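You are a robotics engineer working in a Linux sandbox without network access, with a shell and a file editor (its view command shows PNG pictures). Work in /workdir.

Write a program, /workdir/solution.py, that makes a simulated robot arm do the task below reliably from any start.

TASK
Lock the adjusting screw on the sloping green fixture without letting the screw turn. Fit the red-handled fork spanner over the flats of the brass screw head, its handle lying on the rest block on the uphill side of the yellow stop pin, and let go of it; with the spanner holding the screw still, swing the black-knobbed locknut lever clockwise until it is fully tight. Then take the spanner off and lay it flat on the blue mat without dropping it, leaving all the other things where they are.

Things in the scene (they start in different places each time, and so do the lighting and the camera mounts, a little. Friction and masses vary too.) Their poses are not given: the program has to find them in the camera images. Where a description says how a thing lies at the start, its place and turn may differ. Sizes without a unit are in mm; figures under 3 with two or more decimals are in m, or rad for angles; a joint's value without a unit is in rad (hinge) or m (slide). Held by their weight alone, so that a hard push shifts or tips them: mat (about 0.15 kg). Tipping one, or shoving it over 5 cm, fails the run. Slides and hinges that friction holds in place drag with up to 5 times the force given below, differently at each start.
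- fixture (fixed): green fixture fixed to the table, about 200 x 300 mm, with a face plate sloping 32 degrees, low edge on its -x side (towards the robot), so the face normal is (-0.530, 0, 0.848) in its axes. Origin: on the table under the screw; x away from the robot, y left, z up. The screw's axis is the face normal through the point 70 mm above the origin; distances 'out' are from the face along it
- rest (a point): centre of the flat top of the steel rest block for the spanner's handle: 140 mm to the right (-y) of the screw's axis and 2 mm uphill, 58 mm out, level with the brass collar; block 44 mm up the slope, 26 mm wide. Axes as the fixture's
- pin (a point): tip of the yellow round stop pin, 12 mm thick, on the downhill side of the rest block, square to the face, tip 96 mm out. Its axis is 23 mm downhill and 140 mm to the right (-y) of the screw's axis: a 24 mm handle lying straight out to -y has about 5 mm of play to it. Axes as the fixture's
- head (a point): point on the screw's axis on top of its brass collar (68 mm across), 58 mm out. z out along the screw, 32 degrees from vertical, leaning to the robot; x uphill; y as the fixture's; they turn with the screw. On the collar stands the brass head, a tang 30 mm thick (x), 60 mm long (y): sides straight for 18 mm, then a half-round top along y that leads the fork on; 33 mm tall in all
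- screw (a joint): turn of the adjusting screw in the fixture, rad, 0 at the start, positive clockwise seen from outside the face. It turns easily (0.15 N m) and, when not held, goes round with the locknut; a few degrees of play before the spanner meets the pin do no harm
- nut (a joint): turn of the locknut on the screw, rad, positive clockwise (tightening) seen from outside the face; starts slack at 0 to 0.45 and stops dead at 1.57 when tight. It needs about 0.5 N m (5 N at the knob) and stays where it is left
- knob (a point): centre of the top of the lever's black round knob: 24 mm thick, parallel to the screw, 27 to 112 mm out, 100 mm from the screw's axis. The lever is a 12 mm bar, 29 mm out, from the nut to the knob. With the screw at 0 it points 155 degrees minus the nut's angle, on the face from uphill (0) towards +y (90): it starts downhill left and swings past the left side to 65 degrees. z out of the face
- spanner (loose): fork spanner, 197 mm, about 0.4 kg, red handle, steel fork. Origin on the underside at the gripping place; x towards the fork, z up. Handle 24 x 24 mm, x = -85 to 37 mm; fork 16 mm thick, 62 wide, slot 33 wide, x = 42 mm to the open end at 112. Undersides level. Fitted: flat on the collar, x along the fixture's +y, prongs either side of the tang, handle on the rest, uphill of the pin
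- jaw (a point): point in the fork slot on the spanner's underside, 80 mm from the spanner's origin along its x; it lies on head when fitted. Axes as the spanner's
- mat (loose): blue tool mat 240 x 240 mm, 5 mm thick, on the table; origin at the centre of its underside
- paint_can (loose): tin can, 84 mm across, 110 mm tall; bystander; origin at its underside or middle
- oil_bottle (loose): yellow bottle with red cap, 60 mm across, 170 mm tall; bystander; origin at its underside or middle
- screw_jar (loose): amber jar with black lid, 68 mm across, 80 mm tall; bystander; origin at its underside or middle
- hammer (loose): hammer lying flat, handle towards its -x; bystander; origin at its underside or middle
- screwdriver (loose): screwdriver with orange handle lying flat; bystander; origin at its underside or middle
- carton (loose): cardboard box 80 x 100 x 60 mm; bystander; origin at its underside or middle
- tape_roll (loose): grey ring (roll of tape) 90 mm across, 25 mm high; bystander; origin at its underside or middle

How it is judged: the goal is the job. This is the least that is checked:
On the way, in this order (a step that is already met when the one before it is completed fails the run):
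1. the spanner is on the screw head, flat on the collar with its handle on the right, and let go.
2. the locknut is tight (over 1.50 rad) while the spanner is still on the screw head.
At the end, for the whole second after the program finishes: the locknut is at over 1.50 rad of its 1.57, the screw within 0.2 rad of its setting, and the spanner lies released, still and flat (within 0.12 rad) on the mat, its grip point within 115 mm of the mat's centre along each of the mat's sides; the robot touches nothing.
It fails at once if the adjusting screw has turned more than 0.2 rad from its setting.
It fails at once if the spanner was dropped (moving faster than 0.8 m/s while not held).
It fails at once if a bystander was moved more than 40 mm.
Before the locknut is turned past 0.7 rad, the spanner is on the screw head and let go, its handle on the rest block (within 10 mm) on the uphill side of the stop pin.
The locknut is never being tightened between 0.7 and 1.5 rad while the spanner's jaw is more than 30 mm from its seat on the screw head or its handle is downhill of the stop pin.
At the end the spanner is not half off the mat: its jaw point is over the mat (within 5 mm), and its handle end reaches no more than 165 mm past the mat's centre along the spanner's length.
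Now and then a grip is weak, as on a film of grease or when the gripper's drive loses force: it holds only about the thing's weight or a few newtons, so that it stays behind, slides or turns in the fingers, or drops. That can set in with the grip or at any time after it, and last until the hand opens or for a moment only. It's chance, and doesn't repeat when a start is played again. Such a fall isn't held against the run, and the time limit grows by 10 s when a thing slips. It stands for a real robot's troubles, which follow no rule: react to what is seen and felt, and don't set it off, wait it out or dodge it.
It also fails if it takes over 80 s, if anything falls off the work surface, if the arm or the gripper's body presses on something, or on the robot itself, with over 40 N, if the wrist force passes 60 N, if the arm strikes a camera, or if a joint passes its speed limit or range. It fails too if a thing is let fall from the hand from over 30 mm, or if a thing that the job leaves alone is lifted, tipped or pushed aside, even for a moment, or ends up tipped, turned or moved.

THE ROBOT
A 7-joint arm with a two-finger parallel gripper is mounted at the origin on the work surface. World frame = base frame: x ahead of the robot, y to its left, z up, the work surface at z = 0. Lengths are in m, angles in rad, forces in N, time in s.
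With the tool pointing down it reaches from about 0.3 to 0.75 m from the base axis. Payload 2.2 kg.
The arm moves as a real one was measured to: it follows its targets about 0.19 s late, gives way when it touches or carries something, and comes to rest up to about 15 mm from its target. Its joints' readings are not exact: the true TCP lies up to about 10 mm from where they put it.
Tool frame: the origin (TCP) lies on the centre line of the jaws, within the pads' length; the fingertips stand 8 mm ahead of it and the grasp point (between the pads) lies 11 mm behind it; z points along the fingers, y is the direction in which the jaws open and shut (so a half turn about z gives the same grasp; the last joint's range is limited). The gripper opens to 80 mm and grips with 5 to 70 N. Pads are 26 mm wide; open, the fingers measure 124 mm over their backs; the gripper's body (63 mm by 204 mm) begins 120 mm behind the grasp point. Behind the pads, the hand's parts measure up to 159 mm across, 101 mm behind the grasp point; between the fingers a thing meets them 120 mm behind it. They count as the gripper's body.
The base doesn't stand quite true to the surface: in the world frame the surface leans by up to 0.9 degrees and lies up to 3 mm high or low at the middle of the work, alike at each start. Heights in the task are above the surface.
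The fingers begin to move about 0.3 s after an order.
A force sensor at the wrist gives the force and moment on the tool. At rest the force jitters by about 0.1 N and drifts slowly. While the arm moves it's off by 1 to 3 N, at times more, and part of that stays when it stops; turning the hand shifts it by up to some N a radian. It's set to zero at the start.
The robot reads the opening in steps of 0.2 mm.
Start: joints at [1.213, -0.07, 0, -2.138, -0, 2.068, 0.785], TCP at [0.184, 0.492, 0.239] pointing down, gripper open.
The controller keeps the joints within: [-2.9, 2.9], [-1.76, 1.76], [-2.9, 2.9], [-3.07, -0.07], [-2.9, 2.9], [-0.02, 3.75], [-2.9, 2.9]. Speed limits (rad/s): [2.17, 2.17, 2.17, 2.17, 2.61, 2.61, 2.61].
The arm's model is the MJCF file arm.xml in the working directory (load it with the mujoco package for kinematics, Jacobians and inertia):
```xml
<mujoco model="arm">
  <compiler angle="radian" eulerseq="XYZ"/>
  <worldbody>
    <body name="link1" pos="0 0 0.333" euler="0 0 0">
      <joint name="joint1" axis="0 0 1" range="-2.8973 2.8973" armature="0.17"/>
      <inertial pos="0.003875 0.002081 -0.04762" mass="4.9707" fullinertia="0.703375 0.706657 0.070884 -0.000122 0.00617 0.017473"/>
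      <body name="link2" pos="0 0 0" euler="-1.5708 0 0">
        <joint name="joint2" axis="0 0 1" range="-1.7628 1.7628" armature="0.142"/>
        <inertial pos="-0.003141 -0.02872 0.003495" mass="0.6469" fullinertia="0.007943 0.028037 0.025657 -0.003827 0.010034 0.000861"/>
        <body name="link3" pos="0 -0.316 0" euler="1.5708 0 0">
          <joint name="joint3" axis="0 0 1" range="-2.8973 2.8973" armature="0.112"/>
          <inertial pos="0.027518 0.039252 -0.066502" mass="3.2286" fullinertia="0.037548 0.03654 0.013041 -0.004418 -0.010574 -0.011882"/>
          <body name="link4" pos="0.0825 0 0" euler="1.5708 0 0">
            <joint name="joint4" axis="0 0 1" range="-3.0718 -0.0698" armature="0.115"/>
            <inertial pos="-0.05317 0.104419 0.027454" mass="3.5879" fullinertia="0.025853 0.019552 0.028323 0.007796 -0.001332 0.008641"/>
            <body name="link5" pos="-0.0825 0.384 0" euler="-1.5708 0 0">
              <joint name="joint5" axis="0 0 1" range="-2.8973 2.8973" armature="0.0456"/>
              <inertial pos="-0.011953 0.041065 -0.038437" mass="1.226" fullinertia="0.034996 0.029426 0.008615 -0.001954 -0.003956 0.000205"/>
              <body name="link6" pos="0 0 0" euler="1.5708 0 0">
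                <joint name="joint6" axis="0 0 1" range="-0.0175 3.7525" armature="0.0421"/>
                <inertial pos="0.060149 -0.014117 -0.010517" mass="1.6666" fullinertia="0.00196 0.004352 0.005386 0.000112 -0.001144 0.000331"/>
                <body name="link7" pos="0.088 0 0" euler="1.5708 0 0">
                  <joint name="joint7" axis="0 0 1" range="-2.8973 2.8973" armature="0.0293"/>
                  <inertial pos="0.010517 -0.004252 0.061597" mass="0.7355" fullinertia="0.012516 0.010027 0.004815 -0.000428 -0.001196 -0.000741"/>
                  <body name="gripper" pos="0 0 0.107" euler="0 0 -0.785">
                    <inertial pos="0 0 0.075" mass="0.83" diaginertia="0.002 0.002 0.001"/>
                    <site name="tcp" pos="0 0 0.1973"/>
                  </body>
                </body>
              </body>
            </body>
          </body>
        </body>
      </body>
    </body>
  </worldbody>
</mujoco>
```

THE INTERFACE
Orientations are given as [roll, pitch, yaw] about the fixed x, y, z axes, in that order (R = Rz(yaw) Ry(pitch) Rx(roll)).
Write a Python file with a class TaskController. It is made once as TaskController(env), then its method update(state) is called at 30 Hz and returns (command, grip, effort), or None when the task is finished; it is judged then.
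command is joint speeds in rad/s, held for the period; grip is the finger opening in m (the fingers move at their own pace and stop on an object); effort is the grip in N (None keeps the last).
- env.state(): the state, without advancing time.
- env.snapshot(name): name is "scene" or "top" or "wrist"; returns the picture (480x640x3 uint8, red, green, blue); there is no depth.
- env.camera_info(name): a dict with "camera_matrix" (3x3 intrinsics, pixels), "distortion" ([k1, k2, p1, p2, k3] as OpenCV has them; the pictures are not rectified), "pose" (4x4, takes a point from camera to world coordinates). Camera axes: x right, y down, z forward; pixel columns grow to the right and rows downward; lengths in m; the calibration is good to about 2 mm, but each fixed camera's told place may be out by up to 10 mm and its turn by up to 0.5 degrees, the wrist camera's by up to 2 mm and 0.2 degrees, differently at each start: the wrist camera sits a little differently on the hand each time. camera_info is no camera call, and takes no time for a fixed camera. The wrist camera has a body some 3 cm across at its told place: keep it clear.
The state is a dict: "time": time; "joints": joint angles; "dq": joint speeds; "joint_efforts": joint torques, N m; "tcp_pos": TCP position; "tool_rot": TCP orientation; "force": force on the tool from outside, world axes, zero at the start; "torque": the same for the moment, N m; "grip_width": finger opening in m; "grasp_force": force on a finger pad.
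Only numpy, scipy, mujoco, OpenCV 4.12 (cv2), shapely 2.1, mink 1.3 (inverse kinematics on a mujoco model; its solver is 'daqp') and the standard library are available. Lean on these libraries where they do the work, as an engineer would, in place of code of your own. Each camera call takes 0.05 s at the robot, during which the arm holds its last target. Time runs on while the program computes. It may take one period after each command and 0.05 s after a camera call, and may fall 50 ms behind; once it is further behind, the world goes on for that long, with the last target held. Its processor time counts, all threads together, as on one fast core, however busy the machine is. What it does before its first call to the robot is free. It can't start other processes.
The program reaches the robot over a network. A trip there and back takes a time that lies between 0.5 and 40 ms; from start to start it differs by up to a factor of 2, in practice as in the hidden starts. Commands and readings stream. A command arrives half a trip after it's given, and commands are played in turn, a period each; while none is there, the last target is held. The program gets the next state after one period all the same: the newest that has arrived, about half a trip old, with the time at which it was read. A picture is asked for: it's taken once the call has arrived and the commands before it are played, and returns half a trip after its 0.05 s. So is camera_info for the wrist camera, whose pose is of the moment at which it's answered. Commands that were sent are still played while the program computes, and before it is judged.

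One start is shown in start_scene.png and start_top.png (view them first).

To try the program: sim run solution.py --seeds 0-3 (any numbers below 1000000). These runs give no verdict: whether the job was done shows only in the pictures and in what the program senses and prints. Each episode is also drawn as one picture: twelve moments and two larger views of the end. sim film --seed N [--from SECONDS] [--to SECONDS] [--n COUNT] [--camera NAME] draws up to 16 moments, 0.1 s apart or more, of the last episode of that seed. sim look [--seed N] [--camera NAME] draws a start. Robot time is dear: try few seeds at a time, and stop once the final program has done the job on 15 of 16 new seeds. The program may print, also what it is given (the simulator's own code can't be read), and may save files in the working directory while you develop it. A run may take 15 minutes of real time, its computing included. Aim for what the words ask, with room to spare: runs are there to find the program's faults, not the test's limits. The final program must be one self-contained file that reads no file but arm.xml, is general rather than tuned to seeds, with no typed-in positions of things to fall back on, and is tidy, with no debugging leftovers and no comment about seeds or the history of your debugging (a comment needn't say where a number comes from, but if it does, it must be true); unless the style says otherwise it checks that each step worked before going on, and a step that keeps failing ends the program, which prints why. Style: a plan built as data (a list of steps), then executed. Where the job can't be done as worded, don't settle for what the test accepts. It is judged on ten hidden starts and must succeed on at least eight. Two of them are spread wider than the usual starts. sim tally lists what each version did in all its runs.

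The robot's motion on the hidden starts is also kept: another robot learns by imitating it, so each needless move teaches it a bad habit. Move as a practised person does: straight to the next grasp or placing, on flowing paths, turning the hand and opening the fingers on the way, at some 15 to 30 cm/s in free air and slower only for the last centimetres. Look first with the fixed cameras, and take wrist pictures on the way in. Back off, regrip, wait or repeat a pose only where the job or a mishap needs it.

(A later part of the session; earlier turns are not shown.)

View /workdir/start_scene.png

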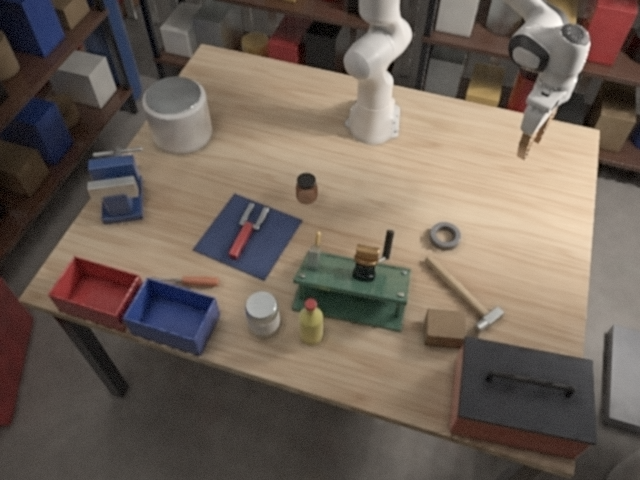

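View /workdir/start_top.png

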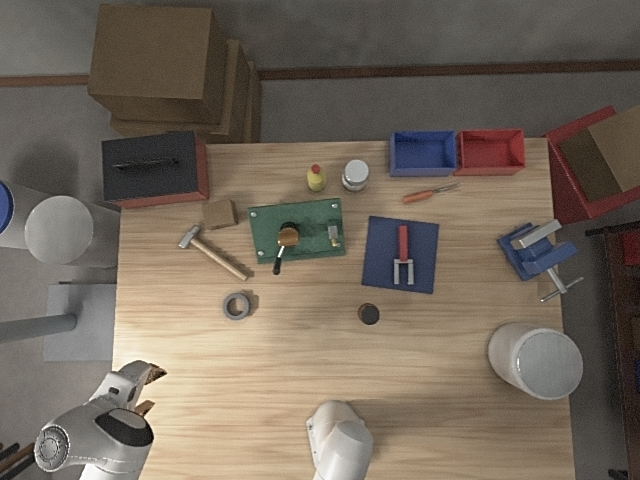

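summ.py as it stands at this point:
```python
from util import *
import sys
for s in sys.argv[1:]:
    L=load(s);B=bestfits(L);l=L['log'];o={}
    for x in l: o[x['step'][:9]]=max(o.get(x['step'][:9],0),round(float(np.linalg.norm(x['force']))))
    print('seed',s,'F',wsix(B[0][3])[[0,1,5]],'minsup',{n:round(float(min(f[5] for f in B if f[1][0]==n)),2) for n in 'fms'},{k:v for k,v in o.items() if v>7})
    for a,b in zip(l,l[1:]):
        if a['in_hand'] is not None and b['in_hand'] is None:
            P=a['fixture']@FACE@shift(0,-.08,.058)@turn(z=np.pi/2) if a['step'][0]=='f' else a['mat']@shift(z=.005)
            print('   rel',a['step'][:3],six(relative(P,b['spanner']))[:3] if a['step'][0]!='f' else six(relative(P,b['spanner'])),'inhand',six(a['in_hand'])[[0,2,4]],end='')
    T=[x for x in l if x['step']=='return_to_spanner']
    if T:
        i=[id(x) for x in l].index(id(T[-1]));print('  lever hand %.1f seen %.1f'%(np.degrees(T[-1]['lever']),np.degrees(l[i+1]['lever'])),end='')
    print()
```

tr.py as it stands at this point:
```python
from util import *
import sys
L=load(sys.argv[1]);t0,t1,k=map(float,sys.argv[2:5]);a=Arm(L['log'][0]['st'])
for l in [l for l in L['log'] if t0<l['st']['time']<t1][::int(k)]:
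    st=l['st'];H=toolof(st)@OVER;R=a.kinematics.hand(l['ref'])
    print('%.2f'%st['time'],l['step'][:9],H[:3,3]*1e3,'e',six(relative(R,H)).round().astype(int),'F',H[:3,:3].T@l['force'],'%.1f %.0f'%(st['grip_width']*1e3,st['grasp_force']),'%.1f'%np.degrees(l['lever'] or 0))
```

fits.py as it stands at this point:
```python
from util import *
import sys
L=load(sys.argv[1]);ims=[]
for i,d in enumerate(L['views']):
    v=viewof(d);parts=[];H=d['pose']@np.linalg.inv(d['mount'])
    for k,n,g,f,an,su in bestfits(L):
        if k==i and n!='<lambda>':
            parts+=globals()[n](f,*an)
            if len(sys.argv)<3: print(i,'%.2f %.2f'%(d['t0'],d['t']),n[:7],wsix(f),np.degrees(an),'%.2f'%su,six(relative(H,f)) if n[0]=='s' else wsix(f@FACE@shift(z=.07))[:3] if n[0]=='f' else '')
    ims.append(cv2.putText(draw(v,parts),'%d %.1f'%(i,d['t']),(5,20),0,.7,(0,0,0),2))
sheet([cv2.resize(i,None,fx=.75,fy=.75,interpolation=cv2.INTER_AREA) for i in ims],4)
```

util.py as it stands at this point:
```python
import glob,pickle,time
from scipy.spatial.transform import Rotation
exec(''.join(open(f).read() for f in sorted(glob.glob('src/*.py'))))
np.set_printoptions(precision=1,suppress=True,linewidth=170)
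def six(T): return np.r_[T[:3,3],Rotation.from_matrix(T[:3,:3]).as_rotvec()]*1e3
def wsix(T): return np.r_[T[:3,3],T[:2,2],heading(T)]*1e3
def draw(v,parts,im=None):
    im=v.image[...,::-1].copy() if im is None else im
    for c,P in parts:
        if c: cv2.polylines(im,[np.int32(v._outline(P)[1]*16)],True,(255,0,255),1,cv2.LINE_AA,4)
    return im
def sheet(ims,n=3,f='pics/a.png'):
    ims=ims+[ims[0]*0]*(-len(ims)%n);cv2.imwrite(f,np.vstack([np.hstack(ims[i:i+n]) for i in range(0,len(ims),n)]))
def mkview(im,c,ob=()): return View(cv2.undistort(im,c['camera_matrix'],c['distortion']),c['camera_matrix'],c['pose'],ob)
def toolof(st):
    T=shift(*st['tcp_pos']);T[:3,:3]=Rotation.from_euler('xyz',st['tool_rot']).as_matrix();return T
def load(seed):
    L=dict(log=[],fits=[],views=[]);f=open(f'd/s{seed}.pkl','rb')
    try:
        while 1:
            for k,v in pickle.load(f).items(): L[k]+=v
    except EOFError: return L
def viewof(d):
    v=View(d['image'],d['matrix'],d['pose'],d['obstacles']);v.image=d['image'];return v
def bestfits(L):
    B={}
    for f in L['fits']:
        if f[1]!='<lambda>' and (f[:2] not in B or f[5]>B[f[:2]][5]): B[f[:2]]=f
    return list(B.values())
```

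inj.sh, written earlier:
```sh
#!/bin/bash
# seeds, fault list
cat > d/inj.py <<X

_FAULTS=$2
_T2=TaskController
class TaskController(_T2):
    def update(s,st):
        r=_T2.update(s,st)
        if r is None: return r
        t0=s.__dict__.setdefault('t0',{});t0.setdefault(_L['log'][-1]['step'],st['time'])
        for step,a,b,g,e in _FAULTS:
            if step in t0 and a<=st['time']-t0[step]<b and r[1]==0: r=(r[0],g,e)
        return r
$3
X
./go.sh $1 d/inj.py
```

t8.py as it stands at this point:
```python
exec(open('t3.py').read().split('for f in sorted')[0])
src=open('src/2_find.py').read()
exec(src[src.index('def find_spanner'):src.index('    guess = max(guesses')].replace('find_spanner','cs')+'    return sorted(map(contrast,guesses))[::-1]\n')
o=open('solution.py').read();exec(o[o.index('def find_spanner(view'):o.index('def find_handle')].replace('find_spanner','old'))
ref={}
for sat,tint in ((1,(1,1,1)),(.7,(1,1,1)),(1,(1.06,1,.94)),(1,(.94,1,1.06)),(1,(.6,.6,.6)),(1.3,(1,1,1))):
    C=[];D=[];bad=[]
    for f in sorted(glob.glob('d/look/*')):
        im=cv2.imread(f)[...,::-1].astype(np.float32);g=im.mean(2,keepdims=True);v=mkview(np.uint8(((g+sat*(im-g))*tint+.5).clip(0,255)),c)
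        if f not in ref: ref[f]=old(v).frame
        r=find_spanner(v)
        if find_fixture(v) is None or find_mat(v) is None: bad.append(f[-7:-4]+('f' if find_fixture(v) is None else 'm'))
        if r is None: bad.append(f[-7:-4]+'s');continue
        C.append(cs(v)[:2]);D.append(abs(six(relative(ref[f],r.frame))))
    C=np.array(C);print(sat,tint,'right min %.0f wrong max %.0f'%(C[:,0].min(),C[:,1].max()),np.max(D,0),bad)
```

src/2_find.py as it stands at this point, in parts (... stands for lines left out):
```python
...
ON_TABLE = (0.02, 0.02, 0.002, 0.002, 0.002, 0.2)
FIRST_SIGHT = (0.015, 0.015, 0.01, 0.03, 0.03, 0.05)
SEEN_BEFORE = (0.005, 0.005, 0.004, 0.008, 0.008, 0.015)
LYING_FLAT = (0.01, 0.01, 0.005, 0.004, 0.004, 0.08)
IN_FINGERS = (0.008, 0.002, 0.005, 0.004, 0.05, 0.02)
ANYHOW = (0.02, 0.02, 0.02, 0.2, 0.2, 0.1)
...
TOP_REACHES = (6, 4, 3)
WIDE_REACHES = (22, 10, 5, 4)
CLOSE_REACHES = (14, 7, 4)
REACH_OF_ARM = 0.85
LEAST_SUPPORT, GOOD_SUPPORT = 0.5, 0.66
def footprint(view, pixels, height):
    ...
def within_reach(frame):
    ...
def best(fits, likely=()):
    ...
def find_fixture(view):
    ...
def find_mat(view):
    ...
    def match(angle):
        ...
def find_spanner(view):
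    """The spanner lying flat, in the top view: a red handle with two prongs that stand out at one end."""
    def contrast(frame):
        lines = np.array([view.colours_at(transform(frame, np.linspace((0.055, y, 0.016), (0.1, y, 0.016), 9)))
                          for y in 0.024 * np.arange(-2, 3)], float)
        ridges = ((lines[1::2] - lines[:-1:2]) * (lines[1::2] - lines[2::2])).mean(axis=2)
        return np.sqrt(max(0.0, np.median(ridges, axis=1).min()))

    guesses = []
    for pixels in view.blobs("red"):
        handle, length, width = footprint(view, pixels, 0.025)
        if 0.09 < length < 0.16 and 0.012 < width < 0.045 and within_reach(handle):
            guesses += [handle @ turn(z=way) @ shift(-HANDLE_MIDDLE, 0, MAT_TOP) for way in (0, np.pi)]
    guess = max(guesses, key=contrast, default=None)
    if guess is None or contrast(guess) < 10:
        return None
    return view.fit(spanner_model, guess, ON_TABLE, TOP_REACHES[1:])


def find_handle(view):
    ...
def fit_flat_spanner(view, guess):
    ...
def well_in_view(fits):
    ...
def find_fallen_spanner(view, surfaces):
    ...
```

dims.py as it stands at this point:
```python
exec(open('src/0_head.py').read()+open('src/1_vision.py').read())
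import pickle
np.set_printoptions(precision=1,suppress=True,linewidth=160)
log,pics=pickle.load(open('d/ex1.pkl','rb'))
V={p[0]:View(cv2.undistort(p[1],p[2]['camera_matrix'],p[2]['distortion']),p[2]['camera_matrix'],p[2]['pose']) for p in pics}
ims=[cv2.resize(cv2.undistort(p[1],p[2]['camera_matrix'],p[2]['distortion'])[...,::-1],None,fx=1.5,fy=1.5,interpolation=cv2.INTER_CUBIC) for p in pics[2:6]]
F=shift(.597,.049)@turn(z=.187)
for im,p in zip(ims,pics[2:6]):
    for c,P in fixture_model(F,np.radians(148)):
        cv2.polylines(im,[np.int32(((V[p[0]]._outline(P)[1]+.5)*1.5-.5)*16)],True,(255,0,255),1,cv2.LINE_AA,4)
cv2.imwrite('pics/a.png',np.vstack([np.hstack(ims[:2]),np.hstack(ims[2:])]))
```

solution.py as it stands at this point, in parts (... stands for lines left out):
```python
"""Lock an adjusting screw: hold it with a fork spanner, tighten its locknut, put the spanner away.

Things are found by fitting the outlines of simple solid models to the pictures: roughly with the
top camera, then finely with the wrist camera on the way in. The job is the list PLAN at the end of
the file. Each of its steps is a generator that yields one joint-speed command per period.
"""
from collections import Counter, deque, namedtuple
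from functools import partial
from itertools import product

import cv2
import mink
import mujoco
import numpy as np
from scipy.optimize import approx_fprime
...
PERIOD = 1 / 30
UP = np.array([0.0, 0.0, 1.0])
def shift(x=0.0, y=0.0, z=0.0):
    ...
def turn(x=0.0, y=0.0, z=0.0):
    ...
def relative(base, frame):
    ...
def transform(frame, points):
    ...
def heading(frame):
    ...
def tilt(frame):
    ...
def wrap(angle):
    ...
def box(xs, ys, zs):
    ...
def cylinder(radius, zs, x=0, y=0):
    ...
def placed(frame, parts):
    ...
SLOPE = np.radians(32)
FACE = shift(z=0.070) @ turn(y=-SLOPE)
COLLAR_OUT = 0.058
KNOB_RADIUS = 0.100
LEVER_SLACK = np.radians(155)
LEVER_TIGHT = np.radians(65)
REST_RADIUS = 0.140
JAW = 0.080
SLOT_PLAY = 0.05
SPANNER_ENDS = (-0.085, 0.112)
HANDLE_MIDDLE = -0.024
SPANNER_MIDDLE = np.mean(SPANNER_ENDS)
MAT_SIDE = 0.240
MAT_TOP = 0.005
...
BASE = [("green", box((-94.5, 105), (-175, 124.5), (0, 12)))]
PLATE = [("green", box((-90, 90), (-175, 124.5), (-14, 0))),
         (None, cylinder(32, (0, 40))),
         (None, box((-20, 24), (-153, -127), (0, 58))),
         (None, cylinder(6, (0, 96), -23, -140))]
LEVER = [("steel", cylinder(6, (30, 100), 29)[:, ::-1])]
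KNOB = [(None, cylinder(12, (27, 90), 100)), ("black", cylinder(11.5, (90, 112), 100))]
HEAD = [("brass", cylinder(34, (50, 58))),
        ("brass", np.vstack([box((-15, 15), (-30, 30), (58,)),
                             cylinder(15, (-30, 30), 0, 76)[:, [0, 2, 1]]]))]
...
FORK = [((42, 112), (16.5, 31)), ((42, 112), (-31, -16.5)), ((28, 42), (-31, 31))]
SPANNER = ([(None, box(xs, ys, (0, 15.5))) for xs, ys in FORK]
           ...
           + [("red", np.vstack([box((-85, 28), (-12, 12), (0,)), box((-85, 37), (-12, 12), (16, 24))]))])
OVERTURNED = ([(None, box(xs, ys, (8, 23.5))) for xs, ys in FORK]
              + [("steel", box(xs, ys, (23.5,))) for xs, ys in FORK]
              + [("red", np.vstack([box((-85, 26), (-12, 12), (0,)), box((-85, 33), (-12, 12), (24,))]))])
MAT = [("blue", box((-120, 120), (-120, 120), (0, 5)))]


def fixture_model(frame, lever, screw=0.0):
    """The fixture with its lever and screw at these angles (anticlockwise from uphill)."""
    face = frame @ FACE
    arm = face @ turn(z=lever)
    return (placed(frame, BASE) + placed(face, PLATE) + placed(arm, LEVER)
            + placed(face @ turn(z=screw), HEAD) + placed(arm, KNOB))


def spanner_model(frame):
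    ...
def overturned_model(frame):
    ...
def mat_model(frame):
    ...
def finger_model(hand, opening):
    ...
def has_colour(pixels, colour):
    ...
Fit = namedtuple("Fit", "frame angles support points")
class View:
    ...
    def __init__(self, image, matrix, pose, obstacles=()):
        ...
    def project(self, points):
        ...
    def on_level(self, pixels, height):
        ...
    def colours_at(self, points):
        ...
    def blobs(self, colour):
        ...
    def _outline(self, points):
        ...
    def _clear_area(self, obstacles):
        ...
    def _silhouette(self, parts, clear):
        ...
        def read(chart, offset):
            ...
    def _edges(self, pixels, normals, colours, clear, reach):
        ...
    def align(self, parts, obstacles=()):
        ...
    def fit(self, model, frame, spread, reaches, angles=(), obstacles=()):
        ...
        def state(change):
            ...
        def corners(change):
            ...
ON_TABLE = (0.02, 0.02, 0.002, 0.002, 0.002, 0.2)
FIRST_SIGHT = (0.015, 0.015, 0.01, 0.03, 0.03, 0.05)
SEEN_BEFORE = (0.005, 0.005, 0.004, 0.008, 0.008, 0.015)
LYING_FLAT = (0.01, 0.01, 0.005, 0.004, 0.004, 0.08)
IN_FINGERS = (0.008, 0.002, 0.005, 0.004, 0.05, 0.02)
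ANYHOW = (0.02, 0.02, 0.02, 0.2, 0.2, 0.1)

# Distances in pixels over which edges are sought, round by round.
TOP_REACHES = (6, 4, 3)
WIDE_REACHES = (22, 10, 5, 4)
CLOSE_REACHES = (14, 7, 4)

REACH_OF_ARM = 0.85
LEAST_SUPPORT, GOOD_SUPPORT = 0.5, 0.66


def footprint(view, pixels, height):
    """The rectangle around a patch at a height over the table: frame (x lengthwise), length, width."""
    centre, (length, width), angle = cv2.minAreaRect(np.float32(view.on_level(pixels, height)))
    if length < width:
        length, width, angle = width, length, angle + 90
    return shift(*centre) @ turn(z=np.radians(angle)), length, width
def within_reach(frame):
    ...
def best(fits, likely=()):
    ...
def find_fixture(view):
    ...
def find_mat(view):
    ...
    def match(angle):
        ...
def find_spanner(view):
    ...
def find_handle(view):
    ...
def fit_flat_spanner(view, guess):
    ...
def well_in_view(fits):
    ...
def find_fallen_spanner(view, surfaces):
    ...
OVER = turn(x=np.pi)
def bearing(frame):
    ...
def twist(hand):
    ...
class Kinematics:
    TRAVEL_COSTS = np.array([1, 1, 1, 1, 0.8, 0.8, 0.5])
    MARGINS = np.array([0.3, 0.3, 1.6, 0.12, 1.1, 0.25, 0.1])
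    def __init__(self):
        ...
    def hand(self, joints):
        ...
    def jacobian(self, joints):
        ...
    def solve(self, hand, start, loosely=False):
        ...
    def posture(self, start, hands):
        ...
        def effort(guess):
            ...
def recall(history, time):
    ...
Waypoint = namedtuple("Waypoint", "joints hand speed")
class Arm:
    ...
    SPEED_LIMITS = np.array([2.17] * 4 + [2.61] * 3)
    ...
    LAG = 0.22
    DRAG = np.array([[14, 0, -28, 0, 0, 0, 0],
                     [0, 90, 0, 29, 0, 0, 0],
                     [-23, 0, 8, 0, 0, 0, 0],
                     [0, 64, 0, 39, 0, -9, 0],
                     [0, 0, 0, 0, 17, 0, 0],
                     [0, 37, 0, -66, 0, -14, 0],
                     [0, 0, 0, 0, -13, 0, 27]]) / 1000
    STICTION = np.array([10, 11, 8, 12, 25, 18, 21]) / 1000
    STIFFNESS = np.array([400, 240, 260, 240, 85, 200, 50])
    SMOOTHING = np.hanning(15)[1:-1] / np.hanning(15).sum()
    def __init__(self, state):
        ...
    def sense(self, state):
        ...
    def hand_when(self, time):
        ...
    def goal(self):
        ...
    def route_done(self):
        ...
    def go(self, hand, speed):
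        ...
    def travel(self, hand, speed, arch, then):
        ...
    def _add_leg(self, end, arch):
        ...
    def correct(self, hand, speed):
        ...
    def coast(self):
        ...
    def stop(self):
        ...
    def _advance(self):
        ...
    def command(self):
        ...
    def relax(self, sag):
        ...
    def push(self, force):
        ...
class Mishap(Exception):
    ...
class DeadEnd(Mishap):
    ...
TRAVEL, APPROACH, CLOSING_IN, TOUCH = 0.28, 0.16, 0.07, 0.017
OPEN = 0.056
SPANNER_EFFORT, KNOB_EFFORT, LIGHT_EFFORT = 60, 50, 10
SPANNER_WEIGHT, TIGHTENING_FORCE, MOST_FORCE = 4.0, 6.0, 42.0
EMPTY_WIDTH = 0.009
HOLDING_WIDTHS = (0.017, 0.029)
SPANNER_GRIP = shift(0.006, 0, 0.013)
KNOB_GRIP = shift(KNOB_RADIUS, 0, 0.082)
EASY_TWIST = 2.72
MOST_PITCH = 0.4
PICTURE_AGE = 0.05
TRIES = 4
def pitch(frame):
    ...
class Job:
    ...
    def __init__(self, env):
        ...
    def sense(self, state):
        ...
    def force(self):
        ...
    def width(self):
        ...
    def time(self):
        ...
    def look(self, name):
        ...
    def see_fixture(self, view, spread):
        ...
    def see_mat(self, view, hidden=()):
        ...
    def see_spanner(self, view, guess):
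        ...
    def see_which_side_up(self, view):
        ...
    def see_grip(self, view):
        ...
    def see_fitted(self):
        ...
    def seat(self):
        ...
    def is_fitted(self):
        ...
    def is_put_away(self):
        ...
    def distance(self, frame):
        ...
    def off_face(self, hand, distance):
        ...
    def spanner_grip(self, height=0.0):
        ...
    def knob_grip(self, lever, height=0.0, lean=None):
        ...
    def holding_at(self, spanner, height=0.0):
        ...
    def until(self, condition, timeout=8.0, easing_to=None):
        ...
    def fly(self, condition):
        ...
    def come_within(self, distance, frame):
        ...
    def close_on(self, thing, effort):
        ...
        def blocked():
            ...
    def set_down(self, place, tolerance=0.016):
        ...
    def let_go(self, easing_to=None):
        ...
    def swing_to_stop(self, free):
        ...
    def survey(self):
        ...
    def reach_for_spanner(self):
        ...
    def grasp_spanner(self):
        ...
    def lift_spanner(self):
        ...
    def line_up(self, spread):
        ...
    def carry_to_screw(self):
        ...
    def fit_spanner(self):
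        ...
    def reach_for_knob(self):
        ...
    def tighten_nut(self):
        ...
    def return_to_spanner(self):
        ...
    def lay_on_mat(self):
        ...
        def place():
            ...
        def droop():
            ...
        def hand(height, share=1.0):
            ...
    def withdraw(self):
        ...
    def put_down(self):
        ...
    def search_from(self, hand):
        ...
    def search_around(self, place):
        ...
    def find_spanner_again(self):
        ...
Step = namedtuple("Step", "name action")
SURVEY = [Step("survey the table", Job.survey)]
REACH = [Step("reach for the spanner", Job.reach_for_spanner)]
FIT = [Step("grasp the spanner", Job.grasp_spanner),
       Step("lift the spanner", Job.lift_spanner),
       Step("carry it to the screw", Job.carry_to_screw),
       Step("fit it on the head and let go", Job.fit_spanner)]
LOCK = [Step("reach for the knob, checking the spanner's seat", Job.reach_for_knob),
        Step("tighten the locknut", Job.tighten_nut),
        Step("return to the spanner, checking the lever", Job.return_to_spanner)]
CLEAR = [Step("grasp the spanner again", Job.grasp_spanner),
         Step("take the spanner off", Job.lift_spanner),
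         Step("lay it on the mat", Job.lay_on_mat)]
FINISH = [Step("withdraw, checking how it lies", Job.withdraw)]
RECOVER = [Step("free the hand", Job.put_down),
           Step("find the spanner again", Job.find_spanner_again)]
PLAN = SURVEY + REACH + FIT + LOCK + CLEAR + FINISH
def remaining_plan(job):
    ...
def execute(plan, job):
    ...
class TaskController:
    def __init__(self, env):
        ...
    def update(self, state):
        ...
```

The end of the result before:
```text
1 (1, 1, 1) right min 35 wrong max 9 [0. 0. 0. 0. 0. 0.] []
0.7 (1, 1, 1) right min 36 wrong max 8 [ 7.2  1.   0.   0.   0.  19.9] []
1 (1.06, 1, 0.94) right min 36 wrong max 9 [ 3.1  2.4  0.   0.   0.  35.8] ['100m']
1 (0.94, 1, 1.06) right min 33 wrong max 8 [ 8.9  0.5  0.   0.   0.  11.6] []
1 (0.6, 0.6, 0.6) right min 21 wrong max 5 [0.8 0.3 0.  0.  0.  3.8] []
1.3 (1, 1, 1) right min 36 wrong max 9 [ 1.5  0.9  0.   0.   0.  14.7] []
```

```bash
cd /workdir && python - <<'E'
import re
def rep(p,*prs):
    s=open(p).read()
    for a,b in prs:
        assert a in s,a
        s=s.replace(a,b)
    open(p,'w').write(s)
rep('src/2_find.py',('contrast(guess) < 10','contrast(guess) < LEAST_CONTRAST'),('LEAST_SUPPORT, GOOD_SUPPORT = 0.5, 0.66\n','LEAST_SUPPORT, GOOD_SUPPORT = 0.5, 0.66\nLEAST_CONTRAST = 12\n'))
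rep('src/0_head.py',('from functools import partial\n',''),('def fixture_model(frame, lever, screw=0.0):\n    """The fixture with its lever and screw at these angles','def fixture_model(frame, lever):\n    """The fixture with its lever at this angle'),
('''    return (placed(frame, BASE) + placed(face, PLATE) + placed(arm, LEVER)
            + placed(face @ turn(z=screw), HEAD) + placed(arm, KNOB))''','''    return (placed(frame, BASE) + placed(face, PLATE) + placed(arm, LEVER)
            + placed(face, HEAD) + placed(arm, KNOB))'''))
E
cat src/*.py > solution.py; python - <<'E'
import re,collections
s=open('/workdir/solution.py').read()
import ast
t=ast.parse(s);names=set()
for n in ast.walk(t):
    if isinstance(n,(ast.FunctionDef,ast.ClassDef)): names.add(n.name)
    if isinstance(n,ast.Name) and isinstance(n.ctx,ast.Store): names.add(n.id)
    if isinstance(n,ast.Attribute) and isinstance(n.ctx,ast.Store): names.add(n.attr)
    if isinstance(n,ast.alias): names.add(n.asname or n.name)
c=collections.Counter(re.findall(r'\w+',s))
print('once:',[n for n in names if c[n]<2],'partial' in s,'max line',max(map(len,s.split('\n'))))
E
./inj.sh 14 "[('tighten_nut',2.7,3.0,0.04,50)]" "
_n=[0]
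def lift_spanner(s):
    yield from Job.lift_spanner(s)
    _n[0]+=1
    if _n[0]==1: raise Mishap('injected')
PLAN[10]=Step('take off',lift_spanner)
"; python summ.py 14; grep drawn last.log;  python tr.py 14 13 27 7
```

```text
once: ['TaskController'] False max line 117
seed 14: ran (36.4 s, 0.31 s of it while the program computed)
  : {'wrist_N': 22.09, 'joint_speed': 0.71}
    15.1 s: the grip on the knob gave way
    22.7 s, take off: injected
    The locknut is tight and the spanner lies on the mat.
1 run
seed 14 F [544.1 201.9 150.7] minsup {'f': 0.8, 'm': 0.95, 's': 0.72} {'lift_span': 9, 'tighten_n': 22}
   rel fit [-0.8 -0.5  0.8 -1.3  0.8 -6. ] inhand [ -7.4 -16.9  59.5]   rel put [ 17.5 438.3 123.5] inhand [ -6.7 -13.   -0.9]   rel lay [  3.6 -14.3  -1.8] inhand [ -5.6 -15.8 -28.6]  lever hand 59.8 seen 59.0
seed 14 drawn, picture: /workdir/pics/film_34_14.png
13.03 tighten_n [433.8 241.3 100.6] e [-1  1  4  4  2  1] F [ 0.4  0.2 -0.7] 55.9 0 138.6
13.27 tighten_n [433.7 243.2  95.2] e [ 2  1  0  2 -4  5] F [ 0.2  0.  -0.1] 55.9 0 138.6
13.50 tighten_n [434.7 243.8  96.1] e [ 1  0  0  0 -3  4] F [ 0.1  0.2 -0.1] 45.1 0 138.6
13.73 tighten_n [435.6 243.8  96.7] e [ 0 -1  0 -1 -2  3] F [ 1.2  0.  -1.5] 22.1 12 138.6
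13.97 tighten_n [435.7 243.8  96.7] e [ 0  5  0  0 -1 51] F [ 0.8  0.1 -0.5] 19.8 50 138.3
14.20 tighten_n [436.6 245.4  97.4] e [ -2  22   0   4  -3 178] F [ 1.4  2.5 -0.8] 19.8 50 137.1
14.43 tighten_n [444.8 257.1 103.5] e [ -4  27   0   9   4 215] F [0.6 4.6 1. ] 19.8 50 128.3
14.67 tighten_n [458.5 270.5 113.1] e [ -4  27  -1   9   5 213] F [0.  5.6 1.5] 19.8 50 115.9
14.90 tighten_n [472.7 277.5 121.8] e [ -6  29  -1  13   9 200] F [-1.7  9.8  6.1] 27.5 5 105.5
15.13 tighten_n [479.1 277.9 125.9] e [ -1  -6   0   4   4 -88] F [-1.2  4.7  3.4] 37.7 3 104.7
15.37 tighten_n [472.9 277.2 121. ] e [  0   2  -1   7   4 -34] F [-2.1 -1.4  2.5] 19.8 50 104.7
15.60 tighten_n [473.  277.  121.1] e [ 0  2 -1  0  6 23] F [-0.1  0.3 -0.1] 30.6 0 104.7
15.83 tighten_n [475.7 277.8 123.6] e [ 0 -2  0 -5 -1 19] F [0.5 0.1 0.4] 53.2 0 104.7
16.07 tighten_n [477.1 276.2 123.9] e [-2 -3 -1 -4 -1 -4] F [ 0.   0.2 -0.3] 55.9 0 104.7
16.30 tighten_n [476.9 276.5 124. ] e [-2 -3  0 -4 -1 -6] F [-0.2  0.  -0.5] 45.1 0 104.7
16.53 tighten_n [472.2 277.4 120.7] e [ 1  3 -1  2 -3  0] F [-0.9 -1.4  1.3] 22.1 12 104.7
16.77 tighten_n [472.2 277.3 120.8] e [-1  5 -1  6  2 -2] F [-0.2 -1.4 -0.3] 19.8 50 106.0
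17.00 tighten_n [472.5 277.4 121. ] e [-4 23 -2 17  7 95] F [-0.4  5.8  1.4] 19.8 50 105.8
17.23 tighten_n [478.3 279.7 124.8] e [ -9  35  -2  23   9 197] F [ 2.5  9.7 -0.7] 19.8 50 101.6
17.47 tighten_n [497.2 284.  136.9] e [ -8  30  -3  20  10 167] F [ 3.8 10.8 -0.6] 19.8 50 88.0
17.70 tighten_n [513.4 283.7 147. ] e [-6 21 -3 17  8 91] F [ 1.6 12.2 -0.5] 19.8 50 76.7
17.93 tighten_n [523.2 281.8 153. ] e [-5 19 -3 15  8 74] F [ 0.  12.5 -1.3] 19.8 50 69.8
18.17 tighten_n [531.4 279.  157.9] e [-5 18 -3 14  8 75] F [-0.5 13.5 -2.3] 19.8 50 63.9
18.40 tighten_n [536.8 276.5 161. ] e [-6 20 -4 15 10 82] F [-2.7 19.7  0.6] 19.8 50 59.9
18.63 tighten_n [536.5 276.7 160.7] e [  0   0   0   4   1 -30] F [-1.5 11.4  1.8] 19.8 50 59.8
18.87 tighten_n [536.3 276.7 160.4] e [  0   1   0   4   1 -30] F [0.8 7.9 2.3] 19.8 50 59.8
19.10 return_to [538.  274.1 160.9] e [ -2  -2  -1   2   3 -34] F [1.9 2.6 0.1] 30.6 1 59.8
19.33 return_to [542.6 269.3 163.6] e [ -3  -9 -17  -4   3 -15] F [-0.1  0.  -0.7] 53.2 0 59.8
19.57 return_to [525.6 275.9 173.4] e [  7   8 -36   9  -4   2] F [-0.4  1.3 -0.9] 55.9 0 59.8
19.80 return_to [504.6 265.8 206.5] e [  52   19  -21   23   -7 -169] F [2.2 1.3 0.3] 55.9 0 59.8
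20.03 return_to [489.3 214.5 224.8] e [  69   -6    0   -3   -3 -208] F [1.5 0.1 0.3] 55.9 0 59.8
20.33 grasp_spa [479.8 132.9 210.2] e [ 22  -8  16  -6   3 -60] F [-1.4 -0.6 -0.4] 55.9 0 59.0
20.57 grasp_spa [486.9 102.4 191.2] e [-8 -1 32  3 14 -2] F [-0.   0.6  0. ] 55.9 0 59.0
20.87 grasp_spa [508.  108.2 158.1] e [-6 -1 13  5 14 -5] F [ 0.8 -0.3 -0.8] 55.9 0 59.0
21.10 grasp_spa [514.9 112.4 142.7] e [-3 -2  9  3 11 -5] F [ 0.3 -0.4 -0.5] 55.9 0 59.0
21.33 grasp_spa [516.7 114.8 134.5] e [-1  0  4 -1  2 -1] F [-0.3  0.  -0.5] 55.9 0 59.0
21.57 grasp_spa [515.9 116.9 131.5] e [ 1  2  2  1 -5  3] F [-0.1  0.3 -0.3] 55.9 0 59.0
21.80 grasp_spa [516.8 116.6 132.1] e [ 1  1  2 -1 -4  2] F [ 0.  -0.3 -0.1] 45.1 0 59.0
22.03 lift_span [516.2 115.7 130.4] e [0 0 0 0 0 0] F [-1.1 -1.5  8.2] 22.1 25 59.0
22.27 lift_span [516.4 115.7 130.7] e [ 0  1 -8  2 -2  0] F [0.3 4.3 3.7] 20.4 60 59.0
22.50 lift_span [514.7 116.2 134.2] e [  2   1 -31   8  -9  -1] F [-0.3  1.5 -8.3] 20.4 60 59.0
22.80 put_down [494.  116.2 166.9] e [  3  -1 -22  -3  -3   1] F [-0.1  1.3 -3.3] 20.4 60 59.0
23.03 put_down [478.2 108.7 182.1] e [-2  7 15  9  1 -9] F [-0.7  2.  -2.1] 20.4 60 59.0
23.27 put_down [496.  104.5 179. ] e [-9 -5 30 -4 20 -7] F [-0.6  1.5 -2.2] 20.4 60 59.0
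23.50 put_down [506.9 111.7 148.3] e [-3  1 11  5 12 -3] F [-2.2 -3.8 -4.2] 20.4 60 59.0
23.73 put_down [513.2 115.2 136.8] e [-1  2  4  5  3 -2] F [-1.3  2.8 -1.2] 20.4 60 59.0
23.97 put_down [514.1 115.7 134.7] e [ 0  0 -1 -2 -2  0] F [-1.9  2.  -0.6] 20.4 60 59.0
24.20 put_down [514.1 115.7 134.6] e [ 0  0 -1 -2 -2  0] F [ 0.6  0.1 -0.1] 25.3 0 59.0
24.50 find_span [516.  115.2 135.8] e [  0   0 -10   2  -5  -3] F [ 0.2 -0.1  0.1] 53.6 0 59.0
24.73 find_span [506.6 117.2 141.4] e [  4   5 -35   6 -17   5] F [ 0.1  1.  -1. ] 55.9 0 59.0
24.97 find_span [490.5 111.9 171.3] e [ 13  21 -35 -46 -68   9] F [0.4 0.7 0.1] 55.9 0 59.0
25.20 find_span [495.8  88.9 216.5] e [   7   23  -37 -178  -59   19] F [-0.5  2.  -0.5] 55.9 0 59.0
25.43 find_span [505.4  84.4 266.8] e [  10   15  -22 -226   71  -11] F [0.4 0.1 0.1] 55.9 0 59.0
25.67 find_span [518.3  82.9 290.4] e [  9   6 -10 -84  72 -24] F [ 1.2 -1.   0.7] 55.9 0 59.0
25.90 find_span [524.5  66.  295.7] e [ -9   2  -4   4  -1 -13] F [-1.4 -0.5 -0.2] 55.9 0 59.0
26.43 grasp_spa [522.7  75.2 297.8] e [ -1   0   3  55 -18  16] F [ 0.1 -0.4 -0.4] 55.9 0 59.0
26.66 grasp_spa [524.5  70.9 294.6] e [-14 -19  25 185 -25  -8] F [-0.1 -1.5  0.7] 55.9 0 59.0
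26.89 grasp_spa [511.3  83.3 266.5] e [-11 -30  39 175  16 -24] F [-0.6  0.3  1.4] 55.9 0 59.0
```

```bash
cd /workdir && python fits.py 14 | tail -12; python fits.py 122 | head -14
```

View /workdir/pics/film_34_14.png

```text
7 20.23 20.30 spanner [ 528.7  110.7  121.  -543.8  -63.1 1692.9] [] 0.88 [ -50.6   14.1 -104.7   17.4   -6.6  128. ]
7 20.23 20.30 fixture [551.  193.7   1.4 -20.6  16.4 151.8] [59.] 0.87 [511.7 190.2 130.1]
8 20.70 20.77 spanner [ 526.3  110.8  120.3 -542.9  -64.8 1697.3] [] 0.84 [ 11.    9.7 -61.8   9.1 -27.    8.4]
9 22.67 22.73 spanner [ 512.9  110.6  140.4 -541.   -70.5 1699.7] [] 0.75 [ -6.7   0.  -13.    0.1  -0.9  -3.8]
10 24.23 24.30 spanner [ 521.7  109.9  124.4 -539.7  -63.9 1697.2] [] 0.72 [ -6.6   0.3 -12.3   2.2   0.2   0.5]
11 25.93 25.99 spanner [ 529.1   99.2  112.4 -471.2  -68.  1706.2] [] 0.89 [  31.8   -9.5 -184.1 -502.1   -8.4   35.4]
12 27.36 27.43 spanner [ 526.2  109.9  123.3 -494.7  -81.4 1706.7] [] 0.89 [  5.8  -6.  -57.2 -14.9  -6.7 -10.7]
12 27.36 27.43 overtur [ 528.   110.   120.  -492.7  -36.  1684.1] [] 0.88 
13 29.46 29.52 spanner [ 511.8  106.4  145.1 -489.1  -82.5 1712.8] [] 0.82 [ -5.9  -0.1 -14.1   0.1  -7.    6.9]
14 31.36 31.43 spanner [ 542.3 -291.3  159.   -28.4   28.1 1683.6] [] 0.83 [ -5.6  -0.1 -15.8   0.  -28.6   0.8]
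14 31.36 31.43 mat_mod [ 549.5 -333.7    7.8   -8.3   27.8   96.2] [] 0.99 
15 35.02 35.09 spanner [ 555.2 -351.7   11.4  -18.1   30.6 1700.4] [] 0.88 [  0.3   6.1 -85.   18.5 -34.1  -6.6]
0 0.04 0.11 fixture [ 560.   132.     0.1    0.1    0.  -107.1] [138.6] 0.83 [523.1 136.  129.5]
0 0.04 0.11 mat_mod [ 524.1 -357.2    0.1   -0.     0.  1398.9] [] 0.90 
0 0.04 0.11 spanner [ 550.1 -338.4    5.    -0.     0.  1226.4] [] 0.84 [ -274.   -385.7 -1049.1   248.8   333.7  1237.7]
1 3.85 3.92 mat_mod [ 538.1 -366.     4.5    4.6   35.2 1407. ] [] 0.95 
1 3.85 3.92 spanner [ 561.4 -347.3    9.4    4.4   35.  1213. ] [] 0.97 [  -0.2  -23.5 -151.1  -18.4   40.4   -7.6]
2 4.52 4.59 spanner [ 561.7 -345.2    8.5    3.9   34.8 1218.4] [] 0.96 [ 11.5   0.8 -64.1   3.5  10.7   6.6]
3 6.46 6.53 spanner [ 565.  -345.    15.4   11.4   80.4 1227.9] [] 0.88 [ 15.7   0.1 -33.2   0.1  50.6   6.6]
4 7.19 7.26 spanner [ 564.  -346.4    9.7    3.7   35.  1223.4] [] 0.95 [ 16.   -4.7 -82.3  -7.8   9.3   8.9]
5 7.79 7.86 spanner [ 564.7 -346.1    9.7    3.6   35.3 1224.5] [] 0.97 [-10.2  -1.  -65.6  -6.    7.2  -5.6]
6 9.86 9.93 spanner [ 572.4 -345.8   33.2  -19.    25.  1232.1] [] 0.95 [ -4.1  -0.  -15.1   0.1 -16.4   2.2]
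7 11.99 12.06 spanner [ 474.3   30.3  226.2 -479.   110.4 1422.1] [] 0.77 [ -4.   -0.  -15.2  -0.1   6.8   3.1]
7 11.99 12.06 fixture [ 576.2  136.4    3.7   -9.9   12.  -102.7] [139.2] 0.90 [538.  141.7 132.6]
8 12.76 12.82 spanner [ 506.1   61.6  172.7 -533.4   72.9 1465.2] [] 0.76 [ -4.1   0.  -14.2   0.1   7.    5. ]
8 12.76 12.82 fixture [ 573.8  137.8    2.3   -9.    10.5 -100.6] [138.6] 0.90 [535.7 142.9 131.3]
```

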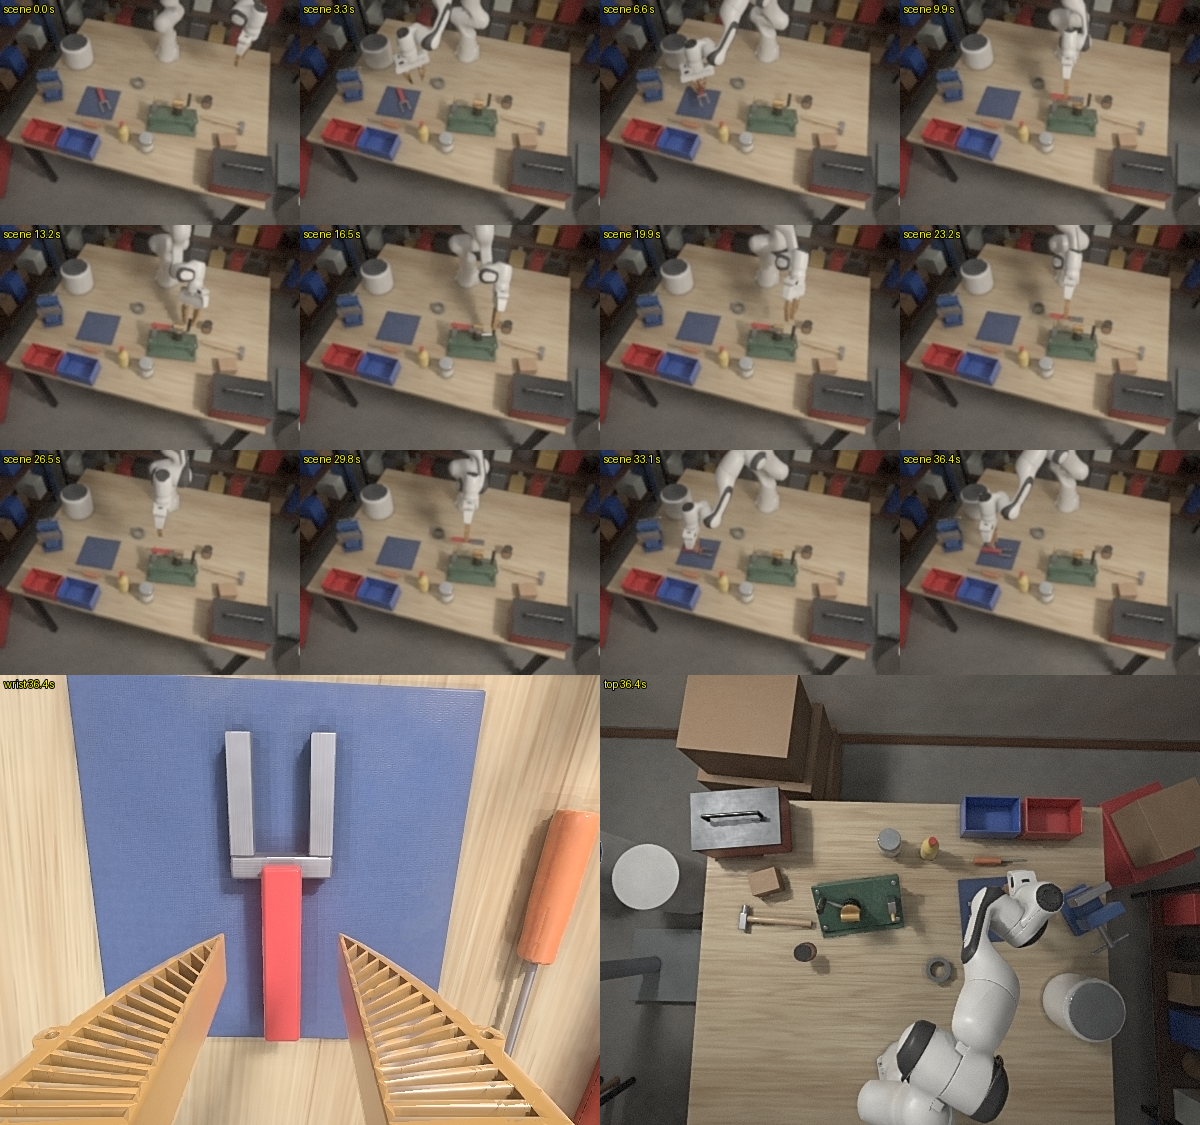

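```bash
cd /workdir && cat > t9.py <<'E'
from util import *
ims=[]
for s in '13 12 14 122 144 101 159 148 151 156 100 9 10 11'.split():
    L=load(s);o=[]
    for f in bestfits(L):
        d=L['views'][f[0]]
        if f[1]!='spanner_model' or d['held'] or d['name']!='wrist': continue
        h=relative(d['pose']@np.linalg.inv(d['mount']),f[3])
        if not -.09<h[2,3]<-.04: continue
        v=viewof(d)
        u,b=(v.fit(m,f[3],FIRST_SIGHT,CLOSE_REACHES) for m in (spanner_model,overturned_model))
        def end(fr):
            xs=np.linspace(.015,.05,36);return 15+has_colour(v.colours_at(transform(fr,np.c_[xs,0*xs,0*xs+.024])),'red').sum()
        o.append('%d: d%+.2f %d/%d'%(f[0],b.support-u.support,end(u.frame),end(b.frame)))
        if s=='13': ims.append(draw(v,overturned_model(b.frame)))
    print(s,o)
sheet(ims,4)
E
python t9.py
```

View /workdir/pics/a.png

```text
13 ['2: d-0.04 39/37', '6: d-0.09 40/38', '8: d-0.06 39/38', '15: d+0.04 36/34', '18: d+0.05 36/34']
12 ['2: d-0.05 39/37', '5: d-0.04 39/37', '7: d-0.05 39/37', '8: d-0.05 39/37', '12: d-0.09 41/39', '16: d+0.01 39/36', '19: d-0.06 39/38']
14 ['2: d-0.05 40/38', '6: d-0.06 41/39', '8: d-0.05 40/38', '12: d-0.00 40/38', '15: d-0.05 40/38']
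122 ['2: d-0.06 38/37', '4: d-0.06 38/37', '5: d-0.07 39/37', '9: d-0.07 40/38', '11: d-0.02 39/38', '14: d-0.06 39/37']
144 ['2: d-0.05 39/37', '6: d-0.10 40/38', '8: d-0.07 40/39', '11: d-0.05 39/37']
101 ['2: d-0.05 39/37', '6: d-0.00 39/38', '8: d-0.02 39/37', '11: d-0.06 39/37']
159 ['2: d-0.04 39/37', '6: d-0.09 41/39', '8: d-0.04 40/38', '11: d-0.04 39/38']
148 ['2: d-0.05 39/38', '6: d-0.04 41/38', '8: d-0.01 40/38', '11: d-0.05 39/38']
151 ['2: d-0.07 39/37', '6: d+0.01 39/37', '8: d-0.03 38/36', '11: d-0.06 38/36']
156 ['2: d-0.06 39/38', '6: d-0.01 40/38', '8: d-0.01 39/38', '11: d-0.05 39/37']
100 ['2: d-0.06 39/37', '6: d-0.03 40/38', '8: d-0.03 40/38', '11: d-0.04 39/37']
9 ['2: d-0.08 39/38', '6: d-0.10 40/38', '8: d-0.12 39/38', '11: d-0.04 39/37']
10 ['2: d-0.03 39/37', '6: d+0.02 40/38', '8: d-0.05 39/38', '11: d-0.06 39/37']
11 ['2: d-0.06 40/38', '6: d-0.03 40/37', '8: d-0.05 39/38', '11: d-0.05 39/37']
```

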